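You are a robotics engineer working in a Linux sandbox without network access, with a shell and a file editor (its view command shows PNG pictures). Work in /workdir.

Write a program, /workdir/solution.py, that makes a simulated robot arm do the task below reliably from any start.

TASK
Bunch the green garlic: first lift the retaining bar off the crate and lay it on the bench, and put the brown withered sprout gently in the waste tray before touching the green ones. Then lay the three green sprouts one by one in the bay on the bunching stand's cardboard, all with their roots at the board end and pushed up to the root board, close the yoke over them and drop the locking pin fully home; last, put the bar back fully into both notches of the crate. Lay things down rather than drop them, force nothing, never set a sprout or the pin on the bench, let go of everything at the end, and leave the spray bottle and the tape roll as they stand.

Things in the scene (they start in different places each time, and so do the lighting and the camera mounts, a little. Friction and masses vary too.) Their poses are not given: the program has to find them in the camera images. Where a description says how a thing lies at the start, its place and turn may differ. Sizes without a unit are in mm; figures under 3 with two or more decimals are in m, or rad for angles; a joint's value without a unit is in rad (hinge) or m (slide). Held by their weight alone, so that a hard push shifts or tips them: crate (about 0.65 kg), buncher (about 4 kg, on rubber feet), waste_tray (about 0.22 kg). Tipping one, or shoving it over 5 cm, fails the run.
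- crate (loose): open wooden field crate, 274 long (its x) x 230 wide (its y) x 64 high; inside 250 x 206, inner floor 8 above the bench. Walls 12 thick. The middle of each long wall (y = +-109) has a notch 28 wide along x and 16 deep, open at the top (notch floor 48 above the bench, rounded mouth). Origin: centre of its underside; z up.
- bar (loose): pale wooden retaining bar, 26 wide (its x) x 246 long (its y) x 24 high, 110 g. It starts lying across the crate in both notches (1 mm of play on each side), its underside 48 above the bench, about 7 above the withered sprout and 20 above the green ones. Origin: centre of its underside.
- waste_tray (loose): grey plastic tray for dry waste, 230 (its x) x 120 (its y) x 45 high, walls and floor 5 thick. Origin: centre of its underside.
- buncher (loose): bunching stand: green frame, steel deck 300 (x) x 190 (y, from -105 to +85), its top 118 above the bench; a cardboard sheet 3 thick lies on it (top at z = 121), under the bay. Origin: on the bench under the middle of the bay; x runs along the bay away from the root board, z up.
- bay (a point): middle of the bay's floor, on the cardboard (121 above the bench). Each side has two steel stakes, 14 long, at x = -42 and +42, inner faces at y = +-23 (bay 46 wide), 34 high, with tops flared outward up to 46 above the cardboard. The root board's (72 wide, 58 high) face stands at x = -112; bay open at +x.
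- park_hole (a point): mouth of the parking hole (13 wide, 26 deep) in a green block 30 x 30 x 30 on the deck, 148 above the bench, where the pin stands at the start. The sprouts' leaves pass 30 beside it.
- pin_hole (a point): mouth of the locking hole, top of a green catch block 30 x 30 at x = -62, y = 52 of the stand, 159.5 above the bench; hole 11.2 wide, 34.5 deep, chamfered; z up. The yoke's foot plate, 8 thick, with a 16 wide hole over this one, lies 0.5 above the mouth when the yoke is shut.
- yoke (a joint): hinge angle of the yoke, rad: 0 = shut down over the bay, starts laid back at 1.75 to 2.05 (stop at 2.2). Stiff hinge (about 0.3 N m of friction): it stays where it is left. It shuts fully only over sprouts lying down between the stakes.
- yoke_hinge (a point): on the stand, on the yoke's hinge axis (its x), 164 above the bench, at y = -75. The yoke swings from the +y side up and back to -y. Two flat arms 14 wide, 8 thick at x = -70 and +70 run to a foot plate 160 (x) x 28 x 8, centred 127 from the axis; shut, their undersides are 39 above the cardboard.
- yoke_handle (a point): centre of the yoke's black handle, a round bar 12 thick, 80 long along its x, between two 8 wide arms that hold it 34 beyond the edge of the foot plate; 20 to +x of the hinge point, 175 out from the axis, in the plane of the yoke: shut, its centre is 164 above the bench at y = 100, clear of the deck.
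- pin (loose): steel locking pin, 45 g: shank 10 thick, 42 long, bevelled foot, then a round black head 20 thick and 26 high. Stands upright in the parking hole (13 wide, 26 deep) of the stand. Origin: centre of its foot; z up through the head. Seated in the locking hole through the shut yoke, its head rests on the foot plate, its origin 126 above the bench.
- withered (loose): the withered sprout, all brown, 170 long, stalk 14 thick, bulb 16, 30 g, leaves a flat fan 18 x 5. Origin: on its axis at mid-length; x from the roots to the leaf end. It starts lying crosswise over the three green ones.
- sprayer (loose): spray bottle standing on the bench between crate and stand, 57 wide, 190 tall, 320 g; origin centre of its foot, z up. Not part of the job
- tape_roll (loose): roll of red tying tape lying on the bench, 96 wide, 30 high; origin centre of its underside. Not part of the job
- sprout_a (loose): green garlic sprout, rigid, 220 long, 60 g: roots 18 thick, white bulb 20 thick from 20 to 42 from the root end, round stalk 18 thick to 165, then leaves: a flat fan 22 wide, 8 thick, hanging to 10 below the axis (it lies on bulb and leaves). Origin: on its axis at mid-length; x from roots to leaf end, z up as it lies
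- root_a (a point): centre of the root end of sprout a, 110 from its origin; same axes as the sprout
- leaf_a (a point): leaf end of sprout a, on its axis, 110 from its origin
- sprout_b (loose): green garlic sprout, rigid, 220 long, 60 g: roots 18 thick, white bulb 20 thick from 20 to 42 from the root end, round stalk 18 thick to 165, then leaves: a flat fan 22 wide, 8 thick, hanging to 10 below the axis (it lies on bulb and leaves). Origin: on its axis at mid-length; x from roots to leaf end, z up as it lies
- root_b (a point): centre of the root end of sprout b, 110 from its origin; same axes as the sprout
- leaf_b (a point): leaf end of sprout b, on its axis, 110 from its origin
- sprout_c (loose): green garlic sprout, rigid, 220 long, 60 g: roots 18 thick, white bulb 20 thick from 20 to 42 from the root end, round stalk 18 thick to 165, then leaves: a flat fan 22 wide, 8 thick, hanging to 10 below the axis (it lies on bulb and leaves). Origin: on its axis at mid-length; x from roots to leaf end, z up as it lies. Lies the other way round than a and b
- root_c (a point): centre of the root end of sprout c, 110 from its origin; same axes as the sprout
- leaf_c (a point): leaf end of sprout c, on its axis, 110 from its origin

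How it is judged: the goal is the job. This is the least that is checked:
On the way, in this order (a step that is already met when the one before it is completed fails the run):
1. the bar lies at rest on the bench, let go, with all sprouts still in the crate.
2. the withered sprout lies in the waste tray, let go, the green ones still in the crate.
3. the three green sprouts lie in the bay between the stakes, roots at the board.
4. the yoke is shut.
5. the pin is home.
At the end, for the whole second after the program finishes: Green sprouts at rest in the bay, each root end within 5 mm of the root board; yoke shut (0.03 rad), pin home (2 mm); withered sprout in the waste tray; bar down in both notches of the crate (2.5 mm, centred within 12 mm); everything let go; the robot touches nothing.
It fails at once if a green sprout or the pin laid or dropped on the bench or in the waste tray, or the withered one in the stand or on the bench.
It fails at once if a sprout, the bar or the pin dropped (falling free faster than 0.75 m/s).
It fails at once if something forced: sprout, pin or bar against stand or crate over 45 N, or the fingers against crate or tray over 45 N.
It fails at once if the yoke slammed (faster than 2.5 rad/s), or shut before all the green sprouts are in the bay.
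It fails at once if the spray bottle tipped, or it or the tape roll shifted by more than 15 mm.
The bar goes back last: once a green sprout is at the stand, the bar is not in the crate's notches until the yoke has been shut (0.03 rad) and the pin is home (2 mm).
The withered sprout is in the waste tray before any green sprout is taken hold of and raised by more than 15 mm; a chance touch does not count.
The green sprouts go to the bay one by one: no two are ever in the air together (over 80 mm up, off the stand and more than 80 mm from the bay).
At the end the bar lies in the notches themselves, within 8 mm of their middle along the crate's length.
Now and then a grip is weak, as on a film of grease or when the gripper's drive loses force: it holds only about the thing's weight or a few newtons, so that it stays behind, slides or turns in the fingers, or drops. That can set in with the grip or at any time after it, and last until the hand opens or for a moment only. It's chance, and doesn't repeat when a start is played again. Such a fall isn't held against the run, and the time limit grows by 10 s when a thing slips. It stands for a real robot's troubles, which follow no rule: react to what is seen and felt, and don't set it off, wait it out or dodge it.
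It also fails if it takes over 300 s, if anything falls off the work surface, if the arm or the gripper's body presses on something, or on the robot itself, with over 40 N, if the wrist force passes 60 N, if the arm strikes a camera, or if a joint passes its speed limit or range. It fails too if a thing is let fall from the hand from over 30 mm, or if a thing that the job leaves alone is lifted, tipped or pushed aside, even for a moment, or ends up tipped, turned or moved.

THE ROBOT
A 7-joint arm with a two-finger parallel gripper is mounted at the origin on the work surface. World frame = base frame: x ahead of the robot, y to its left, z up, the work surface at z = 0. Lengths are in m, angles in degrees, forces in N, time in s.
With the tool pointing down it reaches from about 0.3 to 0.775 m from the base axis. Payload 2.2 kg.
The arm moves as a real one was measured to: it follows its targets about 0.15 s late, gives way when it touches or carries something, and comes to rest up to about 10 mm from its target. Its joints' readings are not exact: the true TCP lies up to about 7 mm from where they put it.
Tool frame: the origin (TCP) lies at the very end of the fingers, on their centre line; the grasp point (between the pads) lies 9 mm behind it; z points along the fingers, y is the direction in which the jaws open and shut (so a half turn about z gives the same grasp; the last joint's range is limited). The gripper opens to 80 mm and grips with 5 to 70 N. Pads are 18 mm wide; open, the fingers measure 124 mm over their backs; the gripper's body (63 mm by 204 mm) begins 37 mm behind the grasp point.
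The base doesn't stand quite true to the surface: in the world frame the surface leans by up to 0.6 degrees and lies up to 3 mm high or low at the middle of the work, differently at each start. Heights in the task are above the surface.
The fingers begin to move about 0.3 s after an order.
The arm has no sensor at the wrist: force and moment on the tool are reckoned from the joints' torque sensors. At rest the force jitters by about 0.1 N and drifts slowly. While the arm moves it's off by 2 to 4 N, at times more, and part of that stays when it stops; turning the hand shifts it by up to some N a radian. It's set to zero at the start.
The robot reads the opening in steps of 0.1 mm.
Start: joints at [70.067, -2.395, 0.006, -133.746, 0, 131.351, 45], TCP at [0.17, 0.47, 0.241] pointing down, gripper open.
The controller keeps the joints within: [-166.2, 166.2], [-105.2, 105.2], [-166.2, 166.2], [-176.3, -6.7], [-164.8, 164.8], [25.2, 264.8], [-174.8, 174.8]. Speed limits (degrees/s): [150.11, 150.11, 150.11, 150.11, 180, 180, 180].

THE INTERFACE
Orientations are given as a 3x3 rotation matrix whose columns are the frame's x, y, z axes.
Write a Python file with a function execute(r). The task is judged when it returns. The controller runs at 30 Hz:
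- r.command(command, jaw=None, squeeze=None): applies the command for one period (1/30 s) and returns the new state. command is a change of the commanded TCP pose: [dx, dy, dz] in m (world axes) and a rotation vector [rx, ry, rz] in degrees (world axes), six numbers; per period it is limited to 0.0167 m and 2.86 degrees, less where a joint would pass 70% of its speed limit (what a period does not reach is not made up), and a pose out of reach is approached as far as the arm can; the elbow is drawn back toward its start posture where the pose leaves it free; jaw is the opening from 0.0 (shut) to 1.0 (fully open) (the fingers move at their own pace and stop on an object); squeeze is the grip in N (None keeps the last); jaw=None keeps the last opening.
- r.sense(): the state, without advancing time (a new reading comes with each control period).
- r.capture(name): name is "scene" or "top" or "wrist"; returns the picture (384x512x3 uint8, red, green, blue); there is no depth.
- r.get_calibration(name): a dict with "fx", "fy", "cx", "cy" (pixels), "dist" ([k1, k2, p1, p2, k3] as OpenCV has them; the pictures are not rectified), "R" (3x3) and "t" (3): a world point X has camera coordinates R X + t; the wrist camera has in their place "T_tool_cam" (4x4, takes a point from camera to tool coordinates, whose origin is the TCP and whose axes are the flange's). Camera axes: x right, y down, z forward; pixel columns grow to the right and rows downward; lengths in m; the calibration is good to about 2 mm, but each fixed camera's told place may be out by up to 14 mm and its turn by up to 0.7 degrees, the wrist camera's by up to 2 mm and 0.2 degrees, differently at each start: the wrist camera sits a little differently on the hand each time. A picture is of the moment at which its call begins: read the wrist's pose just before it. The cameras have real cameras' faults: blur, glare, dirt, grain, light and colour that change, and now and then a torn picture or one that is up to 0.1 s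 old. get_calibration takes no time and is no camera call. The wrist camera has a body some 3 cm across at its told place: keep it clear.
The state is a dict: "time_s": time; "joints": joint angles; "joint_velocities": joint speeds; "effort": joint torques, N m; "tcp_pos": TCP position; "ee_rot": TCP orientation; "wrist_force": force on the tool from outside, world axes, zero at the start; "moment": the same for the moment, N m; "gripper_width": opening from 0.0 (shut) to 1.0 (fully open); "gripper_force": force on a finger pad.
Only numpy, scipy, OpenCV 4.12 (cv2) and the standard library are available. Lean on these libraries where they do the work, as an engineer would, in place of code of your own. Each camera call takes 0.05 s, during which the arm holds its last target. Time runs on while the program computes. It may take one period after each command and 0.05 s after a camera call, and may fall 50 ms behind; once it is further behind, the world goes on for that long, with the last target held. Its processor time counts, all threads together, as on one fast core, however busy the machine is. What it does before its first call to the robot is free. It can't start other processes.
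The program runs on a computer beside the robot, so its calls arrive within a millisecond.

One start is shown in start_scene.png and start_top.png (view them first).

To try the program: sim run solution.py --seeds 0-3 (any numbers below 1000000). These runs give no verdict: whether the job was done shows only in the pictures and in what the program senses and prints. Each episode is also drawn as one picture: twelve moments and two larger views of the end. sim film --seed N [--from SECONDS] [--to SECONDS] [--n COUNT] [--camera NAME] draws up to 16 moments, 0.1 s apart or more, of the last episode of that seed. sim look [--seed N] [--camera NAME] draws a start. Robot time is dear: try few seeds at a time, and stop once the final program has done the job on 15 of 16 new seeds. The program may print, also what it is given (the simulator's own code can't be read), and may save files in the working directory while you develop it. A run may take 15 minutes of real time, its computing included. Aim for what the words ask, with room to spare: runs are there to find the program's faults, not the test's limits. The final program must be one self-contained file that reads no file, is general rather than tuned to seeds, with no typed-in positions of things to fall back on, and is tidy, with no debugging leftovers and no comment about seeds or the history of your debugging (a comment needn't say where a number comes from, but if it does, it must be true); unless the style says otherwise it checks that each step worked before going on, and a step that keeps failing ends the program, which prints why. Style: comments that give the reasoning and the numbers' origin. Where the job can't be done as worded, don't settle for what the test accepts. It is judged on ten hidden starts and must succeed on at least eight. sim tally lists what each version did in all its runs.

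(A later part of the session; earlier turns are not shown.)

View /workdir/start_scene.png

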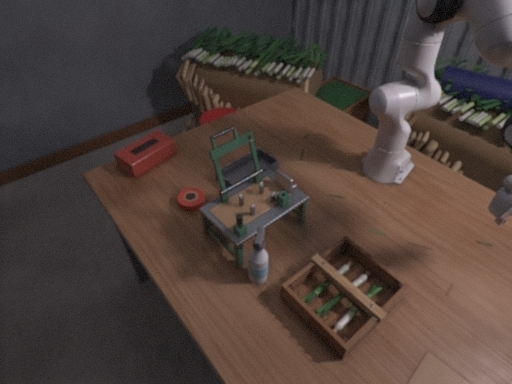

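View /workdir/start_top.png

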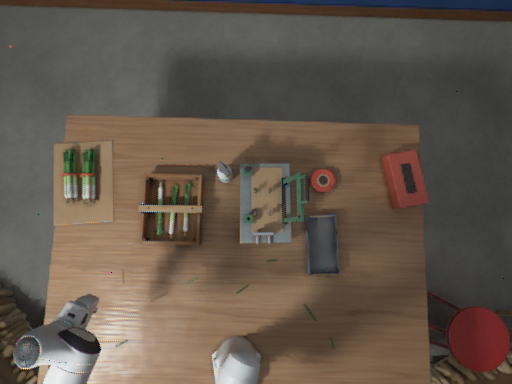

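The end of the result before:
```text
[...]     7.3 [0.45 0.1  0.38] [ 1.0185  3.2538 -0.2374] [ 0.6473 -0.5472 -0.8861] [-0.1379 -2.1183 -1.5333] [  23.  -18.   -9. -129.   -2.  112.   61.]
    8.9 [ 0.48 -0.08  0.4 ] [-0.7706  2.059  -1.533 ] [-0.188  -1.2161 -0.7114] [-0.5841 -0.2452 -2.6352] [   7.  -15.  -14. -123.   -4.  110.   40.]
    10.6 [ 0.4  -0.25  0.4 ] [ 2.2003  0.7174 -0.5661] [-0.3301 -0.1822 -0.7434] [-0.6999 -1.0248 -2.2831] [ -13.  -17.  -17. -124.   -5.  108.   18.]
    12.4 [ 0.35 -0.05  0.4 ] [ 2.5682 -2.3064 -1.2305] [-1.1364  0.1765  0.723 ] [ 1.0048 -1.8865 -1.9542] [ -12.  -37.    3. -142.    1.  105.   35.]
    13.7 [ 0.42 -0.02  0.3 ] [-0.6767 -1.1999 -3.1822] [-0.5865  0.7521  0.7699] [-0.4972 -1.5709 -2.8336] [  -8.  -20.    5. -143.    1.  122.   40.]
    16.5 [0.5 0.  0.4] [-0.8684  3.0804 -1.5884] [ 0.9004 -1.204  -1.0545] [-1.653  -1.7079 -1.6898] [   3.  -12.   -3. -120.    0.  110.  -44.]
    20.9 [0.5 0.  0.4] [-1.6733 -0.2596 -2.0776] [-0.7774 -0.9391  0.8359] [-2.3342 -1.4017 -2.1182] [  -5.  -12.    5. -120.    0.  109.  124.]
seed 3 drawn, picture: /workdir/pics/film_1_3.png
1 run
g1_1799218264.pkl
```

```bash
cd /workdir; cat > dev/v.py <<'E'
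import numpy as np,cv2,pickle,glob,sys
def sheet(I,fn,cols=3,sc=1):
    I=[cv2.resize(i,None,fx=sc,fy=sc,interpolation=cv2.INTER_CUBIC) if sc!=1 else i for i in I]
    I=list(I)+[np.zeros_like(I[0])]*(-len(I)%cols)
    cv2.imwrite(fn,np.vstack([np.hstack(I[i:i+cols]) for i in range(0,len(I),cols)])[:,:,::-1])
E
python3 -c "
import sys;sys.path.insert(0,'dev')
from v import *
D=pickle.load(open(glob.glob('dev/d/g1*')[0],'rb'))
W=[s[2] for s in D['shots'] if s[0]=='wrist']
sheet(W[2:],'m.png')
sheet([W[3],W[5],W[7],W[8]],'m2.png',2,2)
"
```

View /workdir/m.png

View /workdir/m2.png

View /workdir/pics/film_1_3.png

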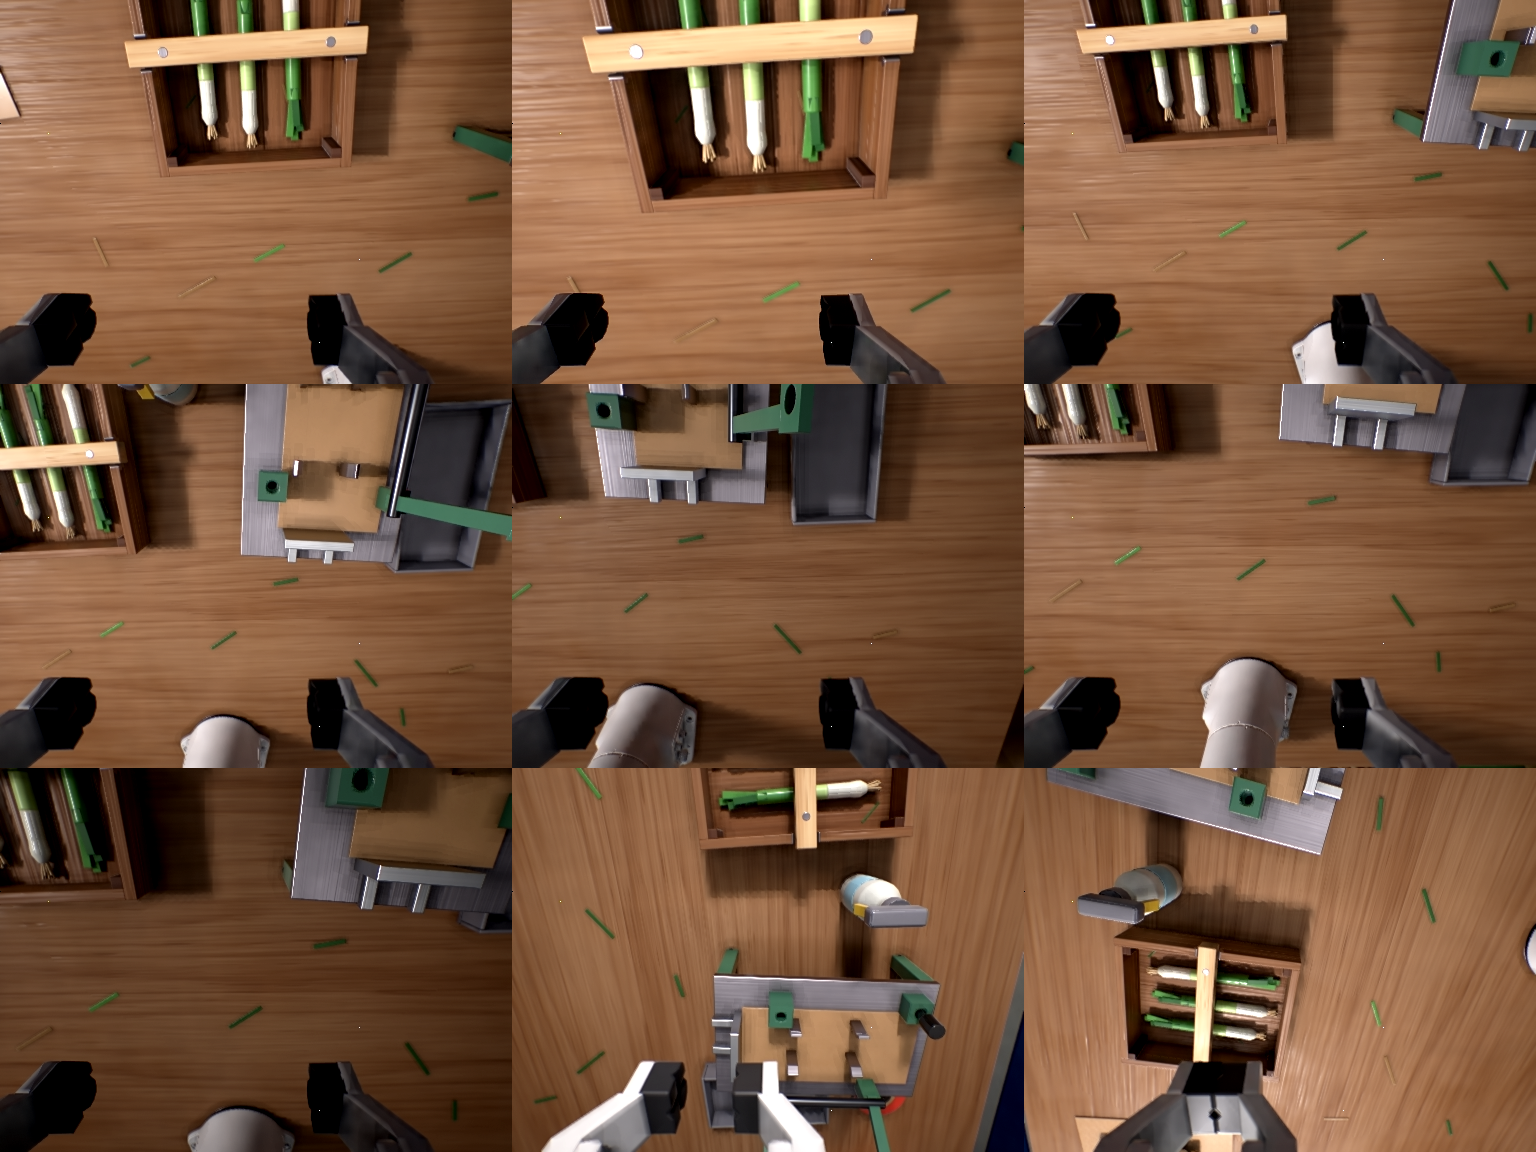

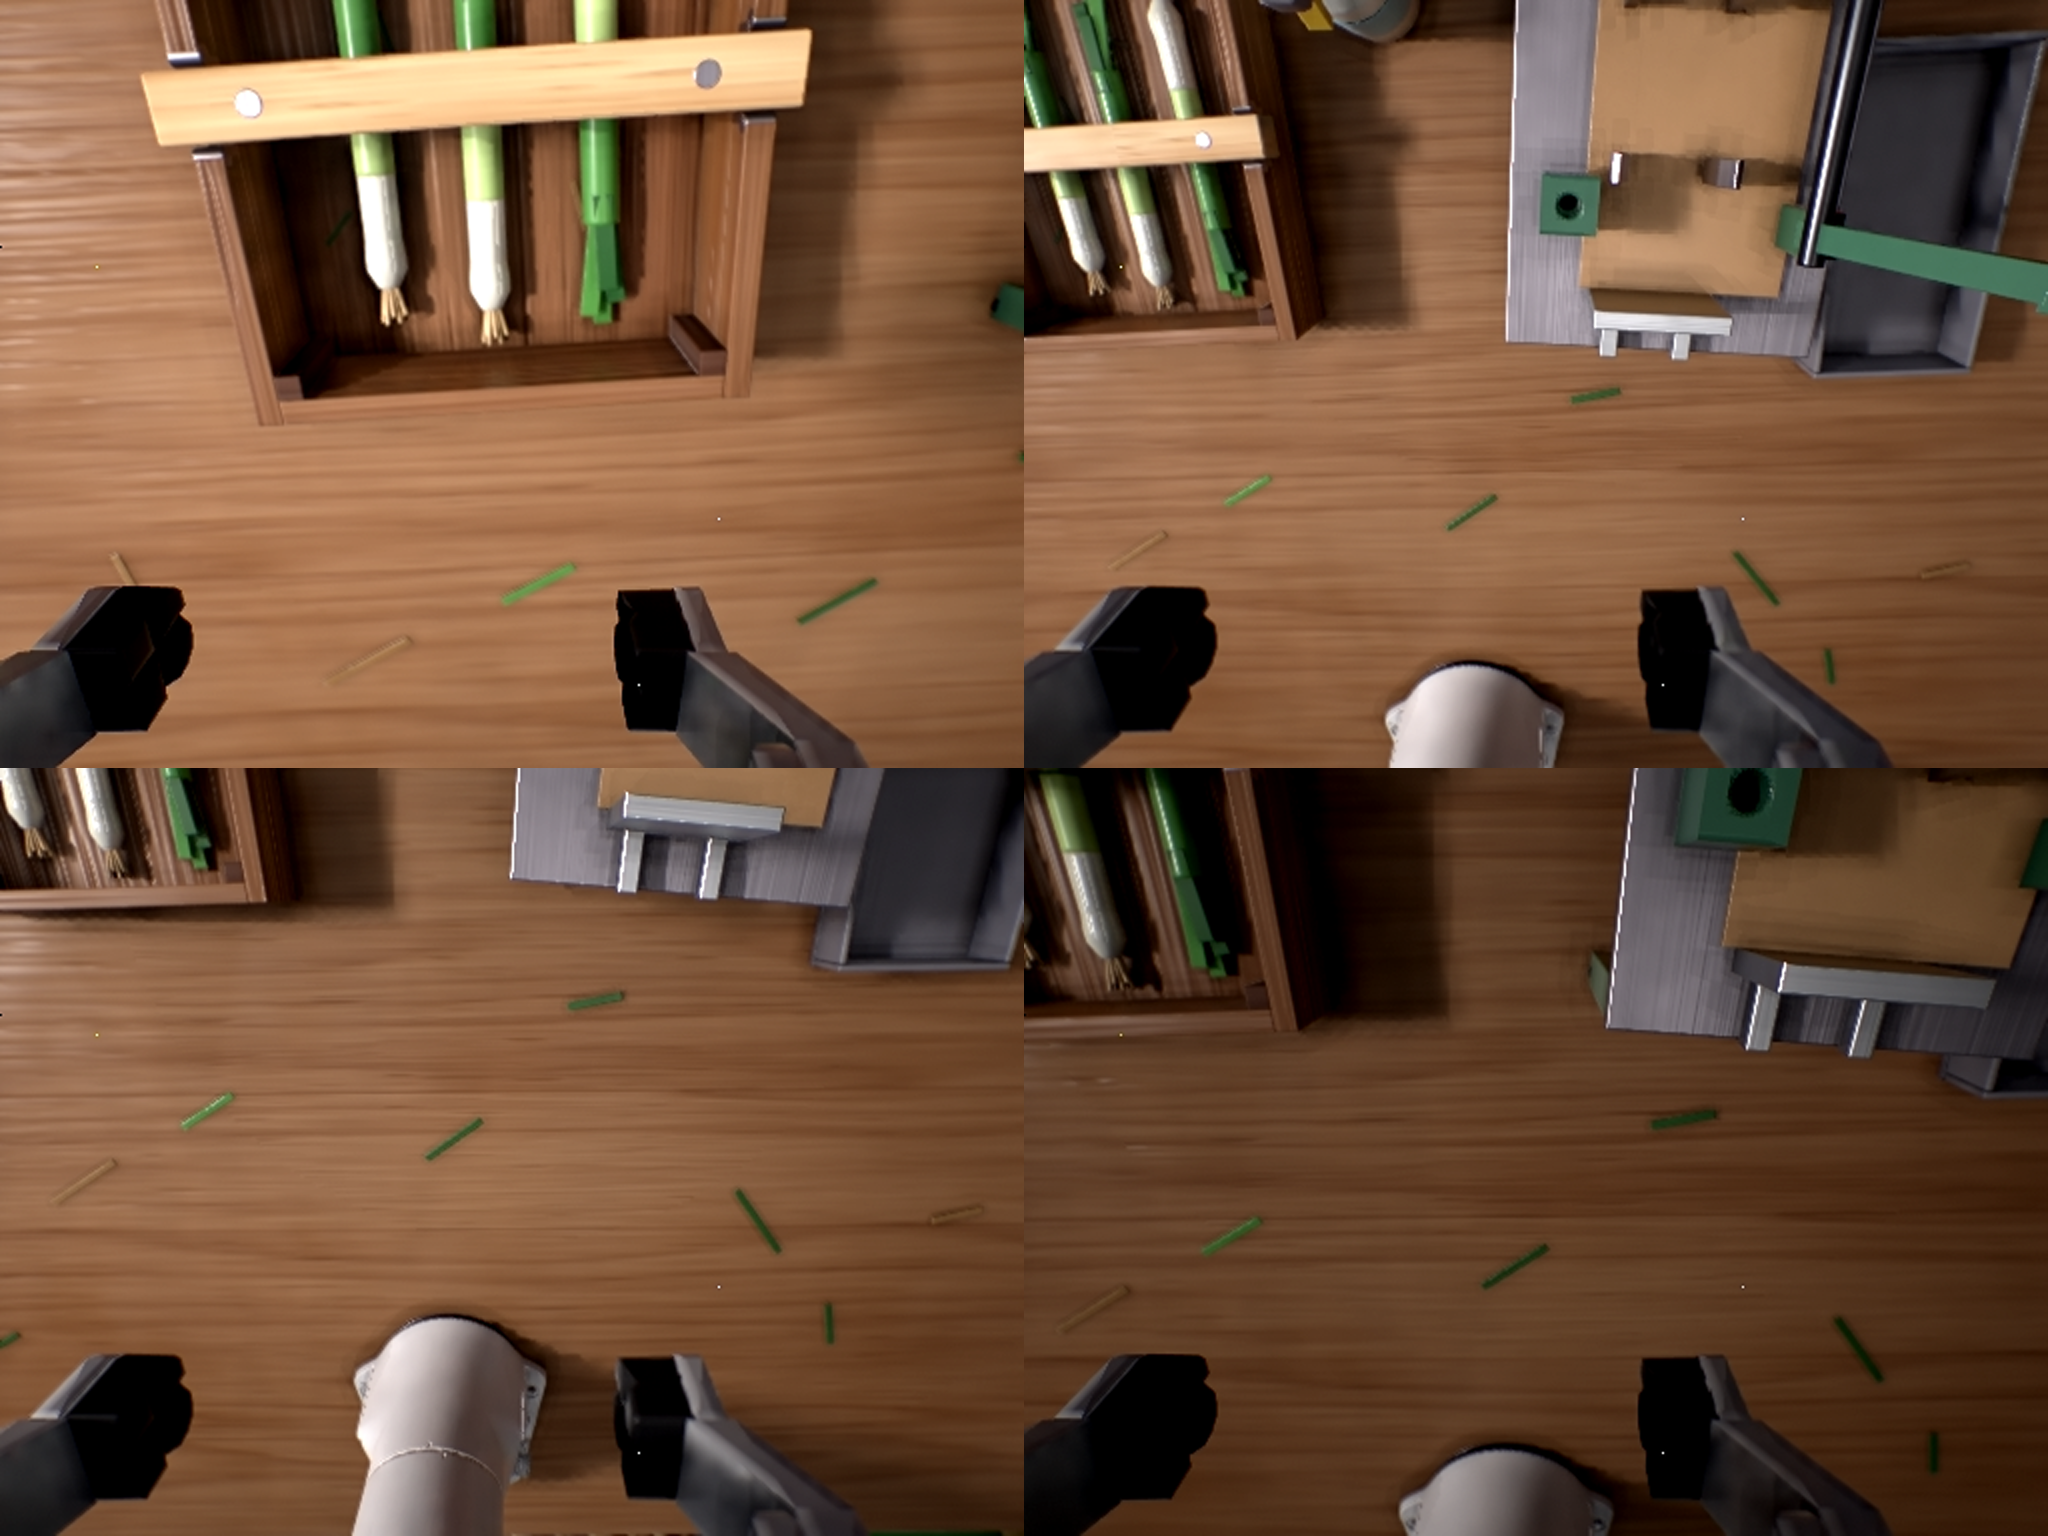

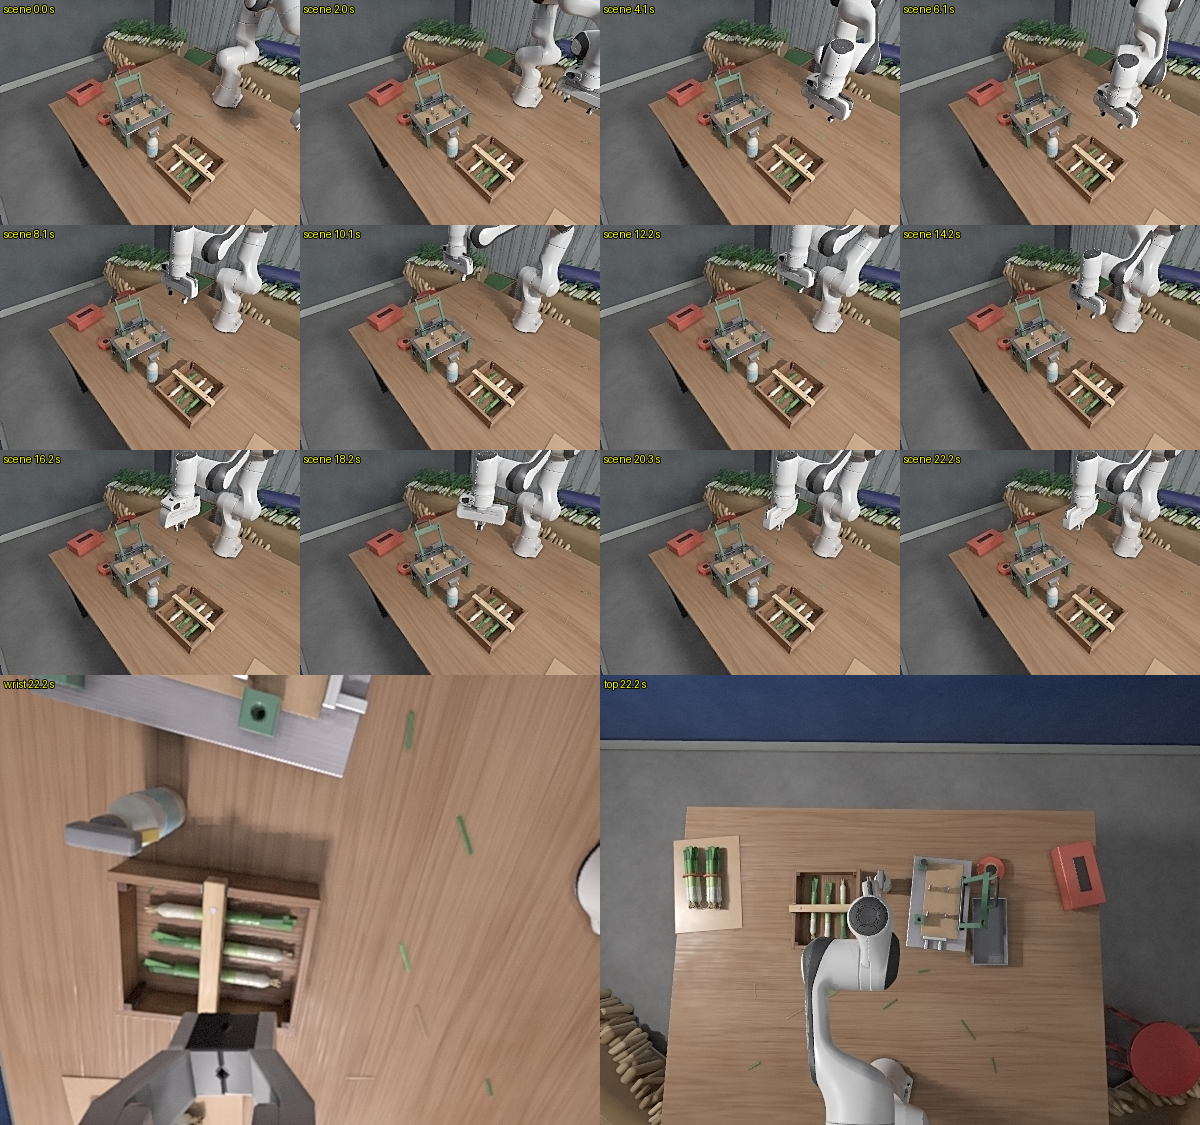

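```bash
cd /workdir; mkdir -p dev/top; time (for s in $(seq 100 147); do f=$(sim look --seed $s --camera top | sed 's/picture: //'); mv $f dev/top/$s.png; done); python3 -c "
import sys;sys.path.insert(0,'dev')
from v import *
I=[cv2.imread(f'dev/top/{s}.png')[120:310,120:380,::-1] for s in range(100,148)]
sheet(I,'m.png',8)
"
```

View /workdir/m.png

```text

real	2m36.661s
user	0m1.509s
sys	0m0.405s
```

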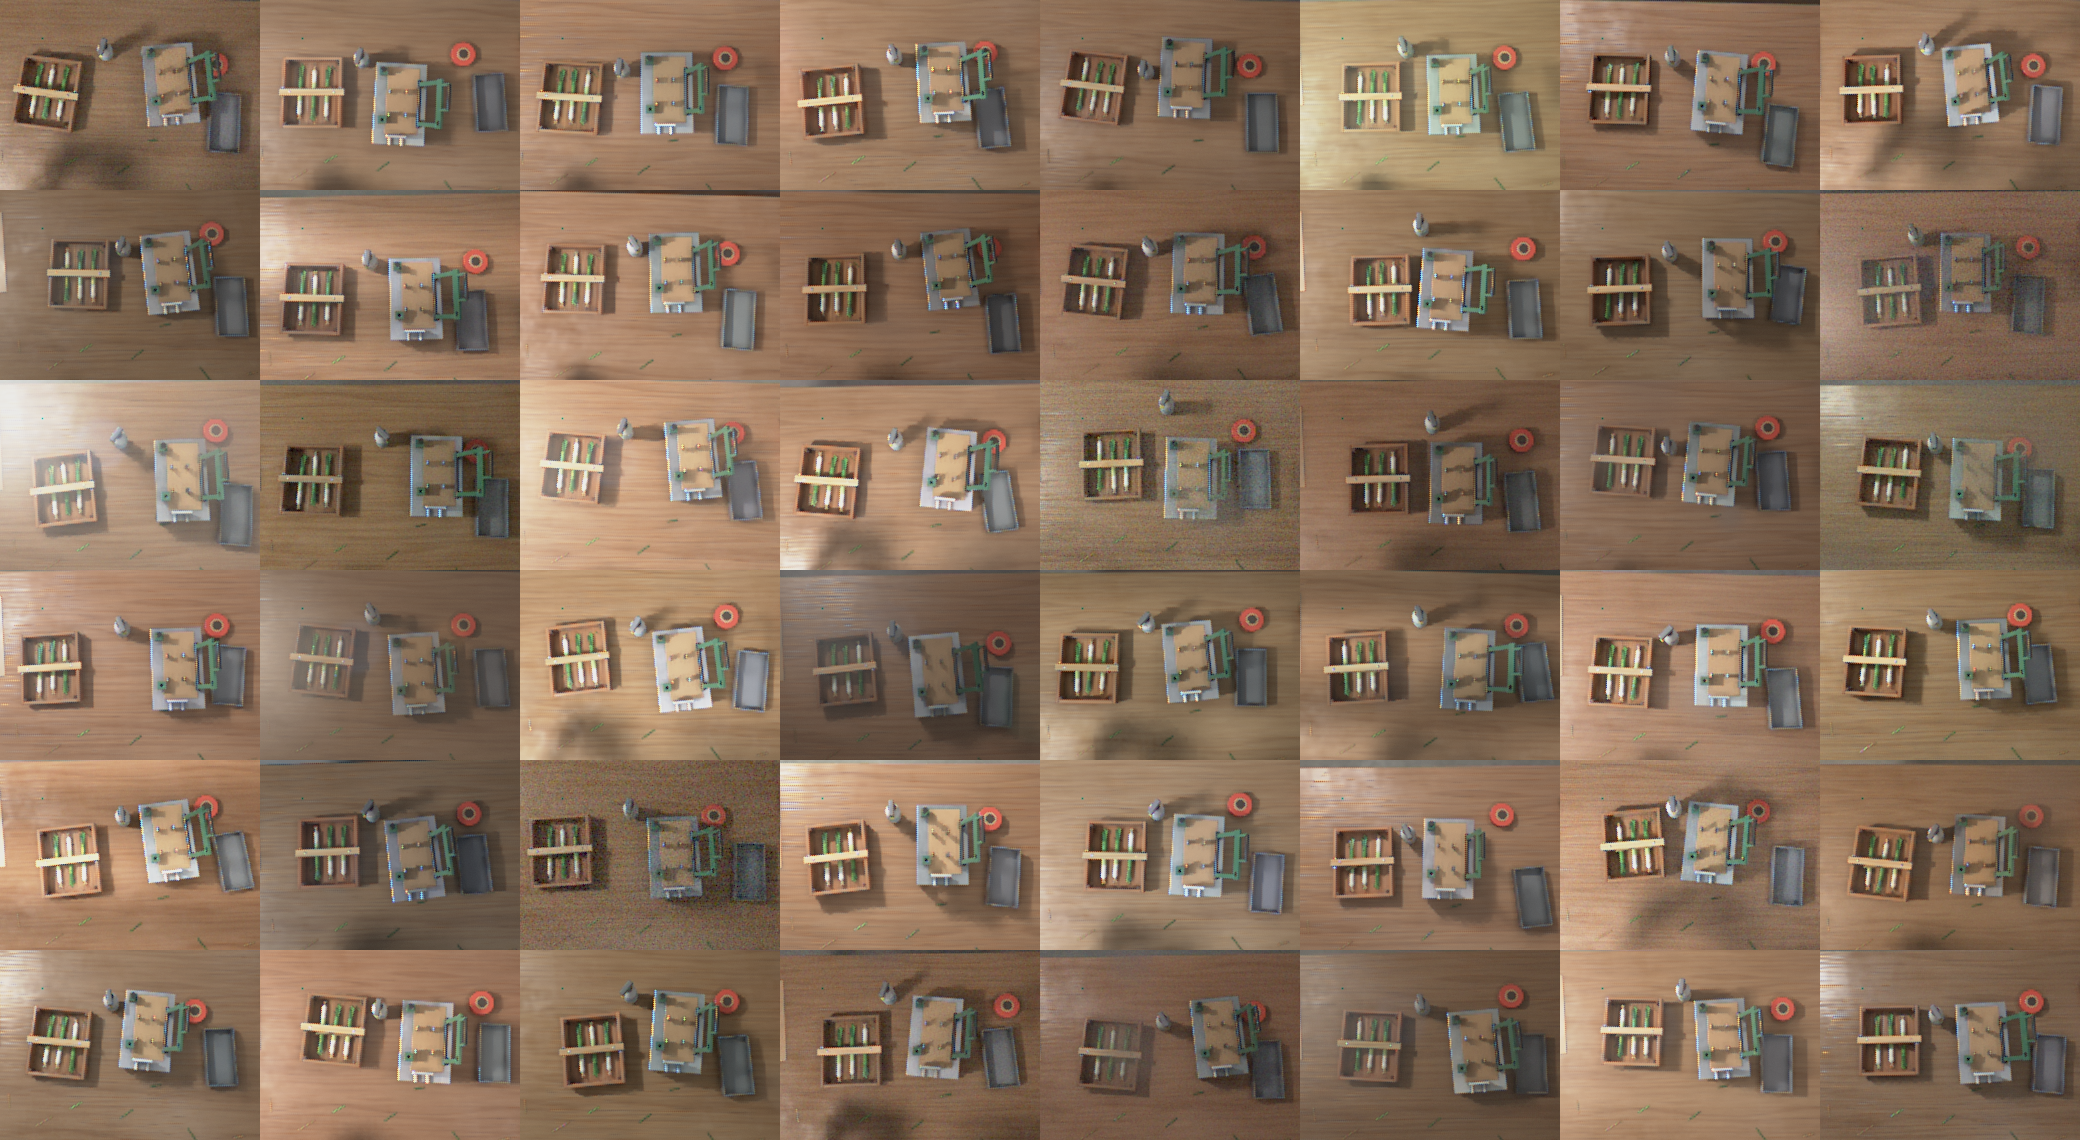

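```bash
cd /workdir; cat > dev/vis.py <<'E'
import numpy as np, cv2
from scipy.spatial.transform import Rotation
from scipy.ndimage import map_coordinates
MM=1e-3
def rot(axis,deg): return Rotation.from_euler(axis,deg,degrees=True).as_matrix()
def pose(p=(0,0,0),R=np.eye(3)):
    T=np.eye(4); T[:3,:3]=R; T[:3,3]=p; return T
def apply(T,X): return np.asarray(X)@T[:3,:3].T+T[:3,3]
def yaw_of(T): return np.degrees(np.arctan2(T[1,0],T[0,0]))
inv=np.linalg.inv
class View:
    def __init__(s,img,cal,T):
        s.img=img; s.T=T; s.cal=cal; s.Ti=inv(T); s.eye=T[:3,3]
        f=np.sqrt(img.astype(np.float32)+4)
        f=cv2.GaussianBlur(f,(0,0),0.8)
        l=f.mean(2)
        s.feat=np.dstack([l,2*(f[...,0]-f[...,1]),1.5*((f[...,0]+f[...,1])/2-f[...,2])])
        gx=cv2.Sobel(s.feat,cv2.CV_32F,1,0,scale=1/8); gy=cv2.Sobel(s.feat,cv2.CV_32F,0,1,scale=1/8)
        s.J=np.dstack([(gx*gx).sum(2),(gx*gy).sum(2),(gy*gy).sum(2)])
        s.level=np.percentile(np.sqrt(s.J[::3,::3,0]+s.J[::3,::3,2]),85)
    def project(s,X):
        c=s.cal; P=apply(s.Ti,X); z=np.maximum(P[...,2],1e-3)
        x=np.clip(P[...,0]/z,-1.2,1.2); y=np.clip(P[...,1]/z,-1.2,1.2); k1,k2,p1,p2,k3=c['dist']; r=x*x+y*y
        g=1+r*(k1+r*(k2+r*k3))
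        return np.stack([c['fx']*(x*g+2*p1*x*y+p2*(r+2*x*x))+c['cx'],c['fy']*(y*g+p1*(r+2*y*y)+2*p2*x*y)+c['cy']],-1)
    def rays(s,uv):
        c=s.cal;K=np.array([[c['fx'],0,c['cx']],[0,c['fy'],c['cy']],[0,0,1]])
        n=cv2.undistortPoints(np.array(uv,float).reshape(-1,1,2),K,np.array(c['dist']))[:,0]
        return np.c_[n,np.ones(len(n))]@s.T[:3,:3].T
    def on_plane(s,uv,T,z):
        d=s.rays(uv)@T[:3,:3]; e=apply(inv(T),s.eye)
        return e+d*((z-e[2])/d[:,2])[:,None]
def mkview(cal,n,st,img):
    c=cal[n]
    T=pose(st['tcp_pos'],st['ee_rot'])@c['T_tool_cam'] if n=='wrist' else inv(pose(c['t'],c['R']))
    return View(img,c,T)
E
cat > dev/g2.py <<'E'
exec(open('dev/vis.py').read())
import pickle,time
np.set_printoptions(precision=2,suppress=True,linewidth=170)
def down(yaw): return rot('z',yaw)@np.diag([1,-1,-1.])
def execute(r):
    s=r.sense()
    cal={n:r.get_calibration(n) for n in('scene','top','wrist')}
    D=dict(cal=cal,shots=[],log=[])
    P=np.array(s['tcp_pos']); R=np.array(s['ee_rot'])
    hist=[(P,R)]*5
    def shot(n):
        s=r.sense(); D['shots'].append((n,s,r.capture(n)))
    def step(p,Rt,jaw=None,k=0.08):
        nonlocal P,R
        s=r.sense()
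        e=hist[-5][0]-s['tcp_pos']; er=Rotation.from_matrix(hist[-5][1]@s['ee_rot'].T).as_rotvec(degrees=True)
        d=p-P+k*e; dr=Rotation.from_matrix(Rt@R.T).as_rotvec(degrees=True)+k*er
        s=r.command(list(d)+list(dr),jaw); P,R=p,Rt; hist.append((P,R)); D['log'].append((P,R,s,d,dr)); return s
    def go(p,Rt,jaw=None,v=.25):
        p=np.array(p); P0,R0=P,R; rv=Rotation.from_matrix(Rt@R.T).as_rotvec(degrees=True); d=p-P
        n=int(max(np.linalg.norm(d)/v,np.linalg.norm(rv)/55,0.4)*30*1.5)
        u=np.linspace(0,1,n+1); u=u*u*(3-2*u)
        for k in u[1:]: step(P0+d*k,Rotation.from_rotvec(rv*k,degrees=True).as_matrix()@R0,jaw,0.03)
        o=[]
        for i in range(45):
            s=step(p,Rt)
            if i%9==8:o.append((np.linalg.norm(s['tcp_pos']-p)*1e3,np.linalg.norm(Rotation.from_matrix(s['ee_rot']@R.T).as_rotvec(degrees=True))))
        print(round(s['time_s'],1),p,np.array(o).T.ravel(),np.array(s['wrist_force']),np.round(s['joints']))
    for i in range(3): shot('top'); shot('scene')
    shot('wrist')
    for p,y in (([.62,.24,.26],0),([.62,.10,.40],0),([.62,-.04,.40],0),([.62,-.03,.30],0),([.58,-.03,.25],0),([.58,-.03,.42],0),([.58,-.26,.42],0),([.53,-.02,.42],90),([.53,-.0,.42],170)):
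        go(p,down(y)); shot('wrist')
    pickle.dump(D,open('dev/d/g2.pkl','wb'))
E
sim run dev/g2.py --seeds 3;  python3 -c "
import sys;sys.path.insert(0,'dev')
from v import *
D=pickle.load(open('dev/d/g2.pkl','rb'))
W=[s[2] for s in D['shots'] if s[0]=='wrist']
sheet(W[1:],'m.png')
sheet([W[3],W[4],W[5],W[8]],'m2.png',2,2)
"
```

View /workdir/m.png

View /workdir/m2.png

```text
seed 3: ran (28.77 s)
  peaks (forces smoothed over 0.04 s; joint_speed as a share of its limit): {'wrist_N': 2.16, 'joint_speed': 0.31}
  printed:
    4.8 [0.62 0.24 0.26] [3.2  3.88 4.31 2.91 1.76 0.92 1.14 1.24 0.49 0.47] [-1.29 -0.01 -0.87] [ 28.  24.  -9. -94.   4. 118.  63.]
    7.6 [0.62 0.1  0.4 ] [4.93 3.51 0.55 0.25 0.25 0.44 0.2  0.07 0.12 0.19] [-1.59 -2.27 -1.07] [ 14.  12.  -6. -91.   1. 103.  53.]
    9.9 [ 0.62 -0.04  0.4 ] [4.59 0.72 2.66 2.53 1.45 1.   0.95 0.87 0.74 0.47] [-0.19 -1.37 -0.77] [  1.  11.  -6. -92.   1. 103.  40.]
    12.1 [ 0.62 -0.03  0.3 ] [2.94 0.62 0.96 1.18 1.29 0.73 0.7  0.75 0.79 0.81] [-0.95 -1.92 -3.44] [  -0.   13.   -3. -104.    1.  118.   42.]
    14.2 [ 0.58 -0.03  0.25] [1.35 3.36 2.8  2.78 2.79 1.06 0.4  0.3  0.3  0.3 ] [ 0.48 -0.38 -1.97] [  -1.    9.   -2. -117.    0.  127.   42.]
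    16.8 [ 0.58 -0.03  0.42] [2.45 1.34 0.27 0.16 0.18 0.51 0.07 0.07 0.08 0.08] [ 0.35 -2.72 -1.37] [ -1.   3.  -2. -99.   0. 103.  42.]
    19.7 [ 0.58 -0.26  0.42] [2.26 1.97 1.93 1.95 1.88 1.02 0.47 0.25 0.3  0.4 ] [ 0.27 -2.07 -1.  ] [-20.  14.  -5. -85.   2.  99.  20.]
    23.7 [ 0.53 -0.02  0.42] [2.34 1.69 1.64 1.62 1.61 1.69 1.66 1.02 0.27 0.17] [ 0.71  0.07 -1.87] [  -8.   -6.    5. -111.    1.  105.  -48.]
    27.4 [ 0.53 -0.    0.42] [0.68 0.38 0.92 1.06 1.12 1.7  1.73 1.14 0.46 0.4 ] [-1.82 -2.55 -2.25] [  -1.   -6.    1. -111.    0.  105. -125.]
seed 3 drawn, picture: /workdir/pics/film_2_3.png
1 run
```

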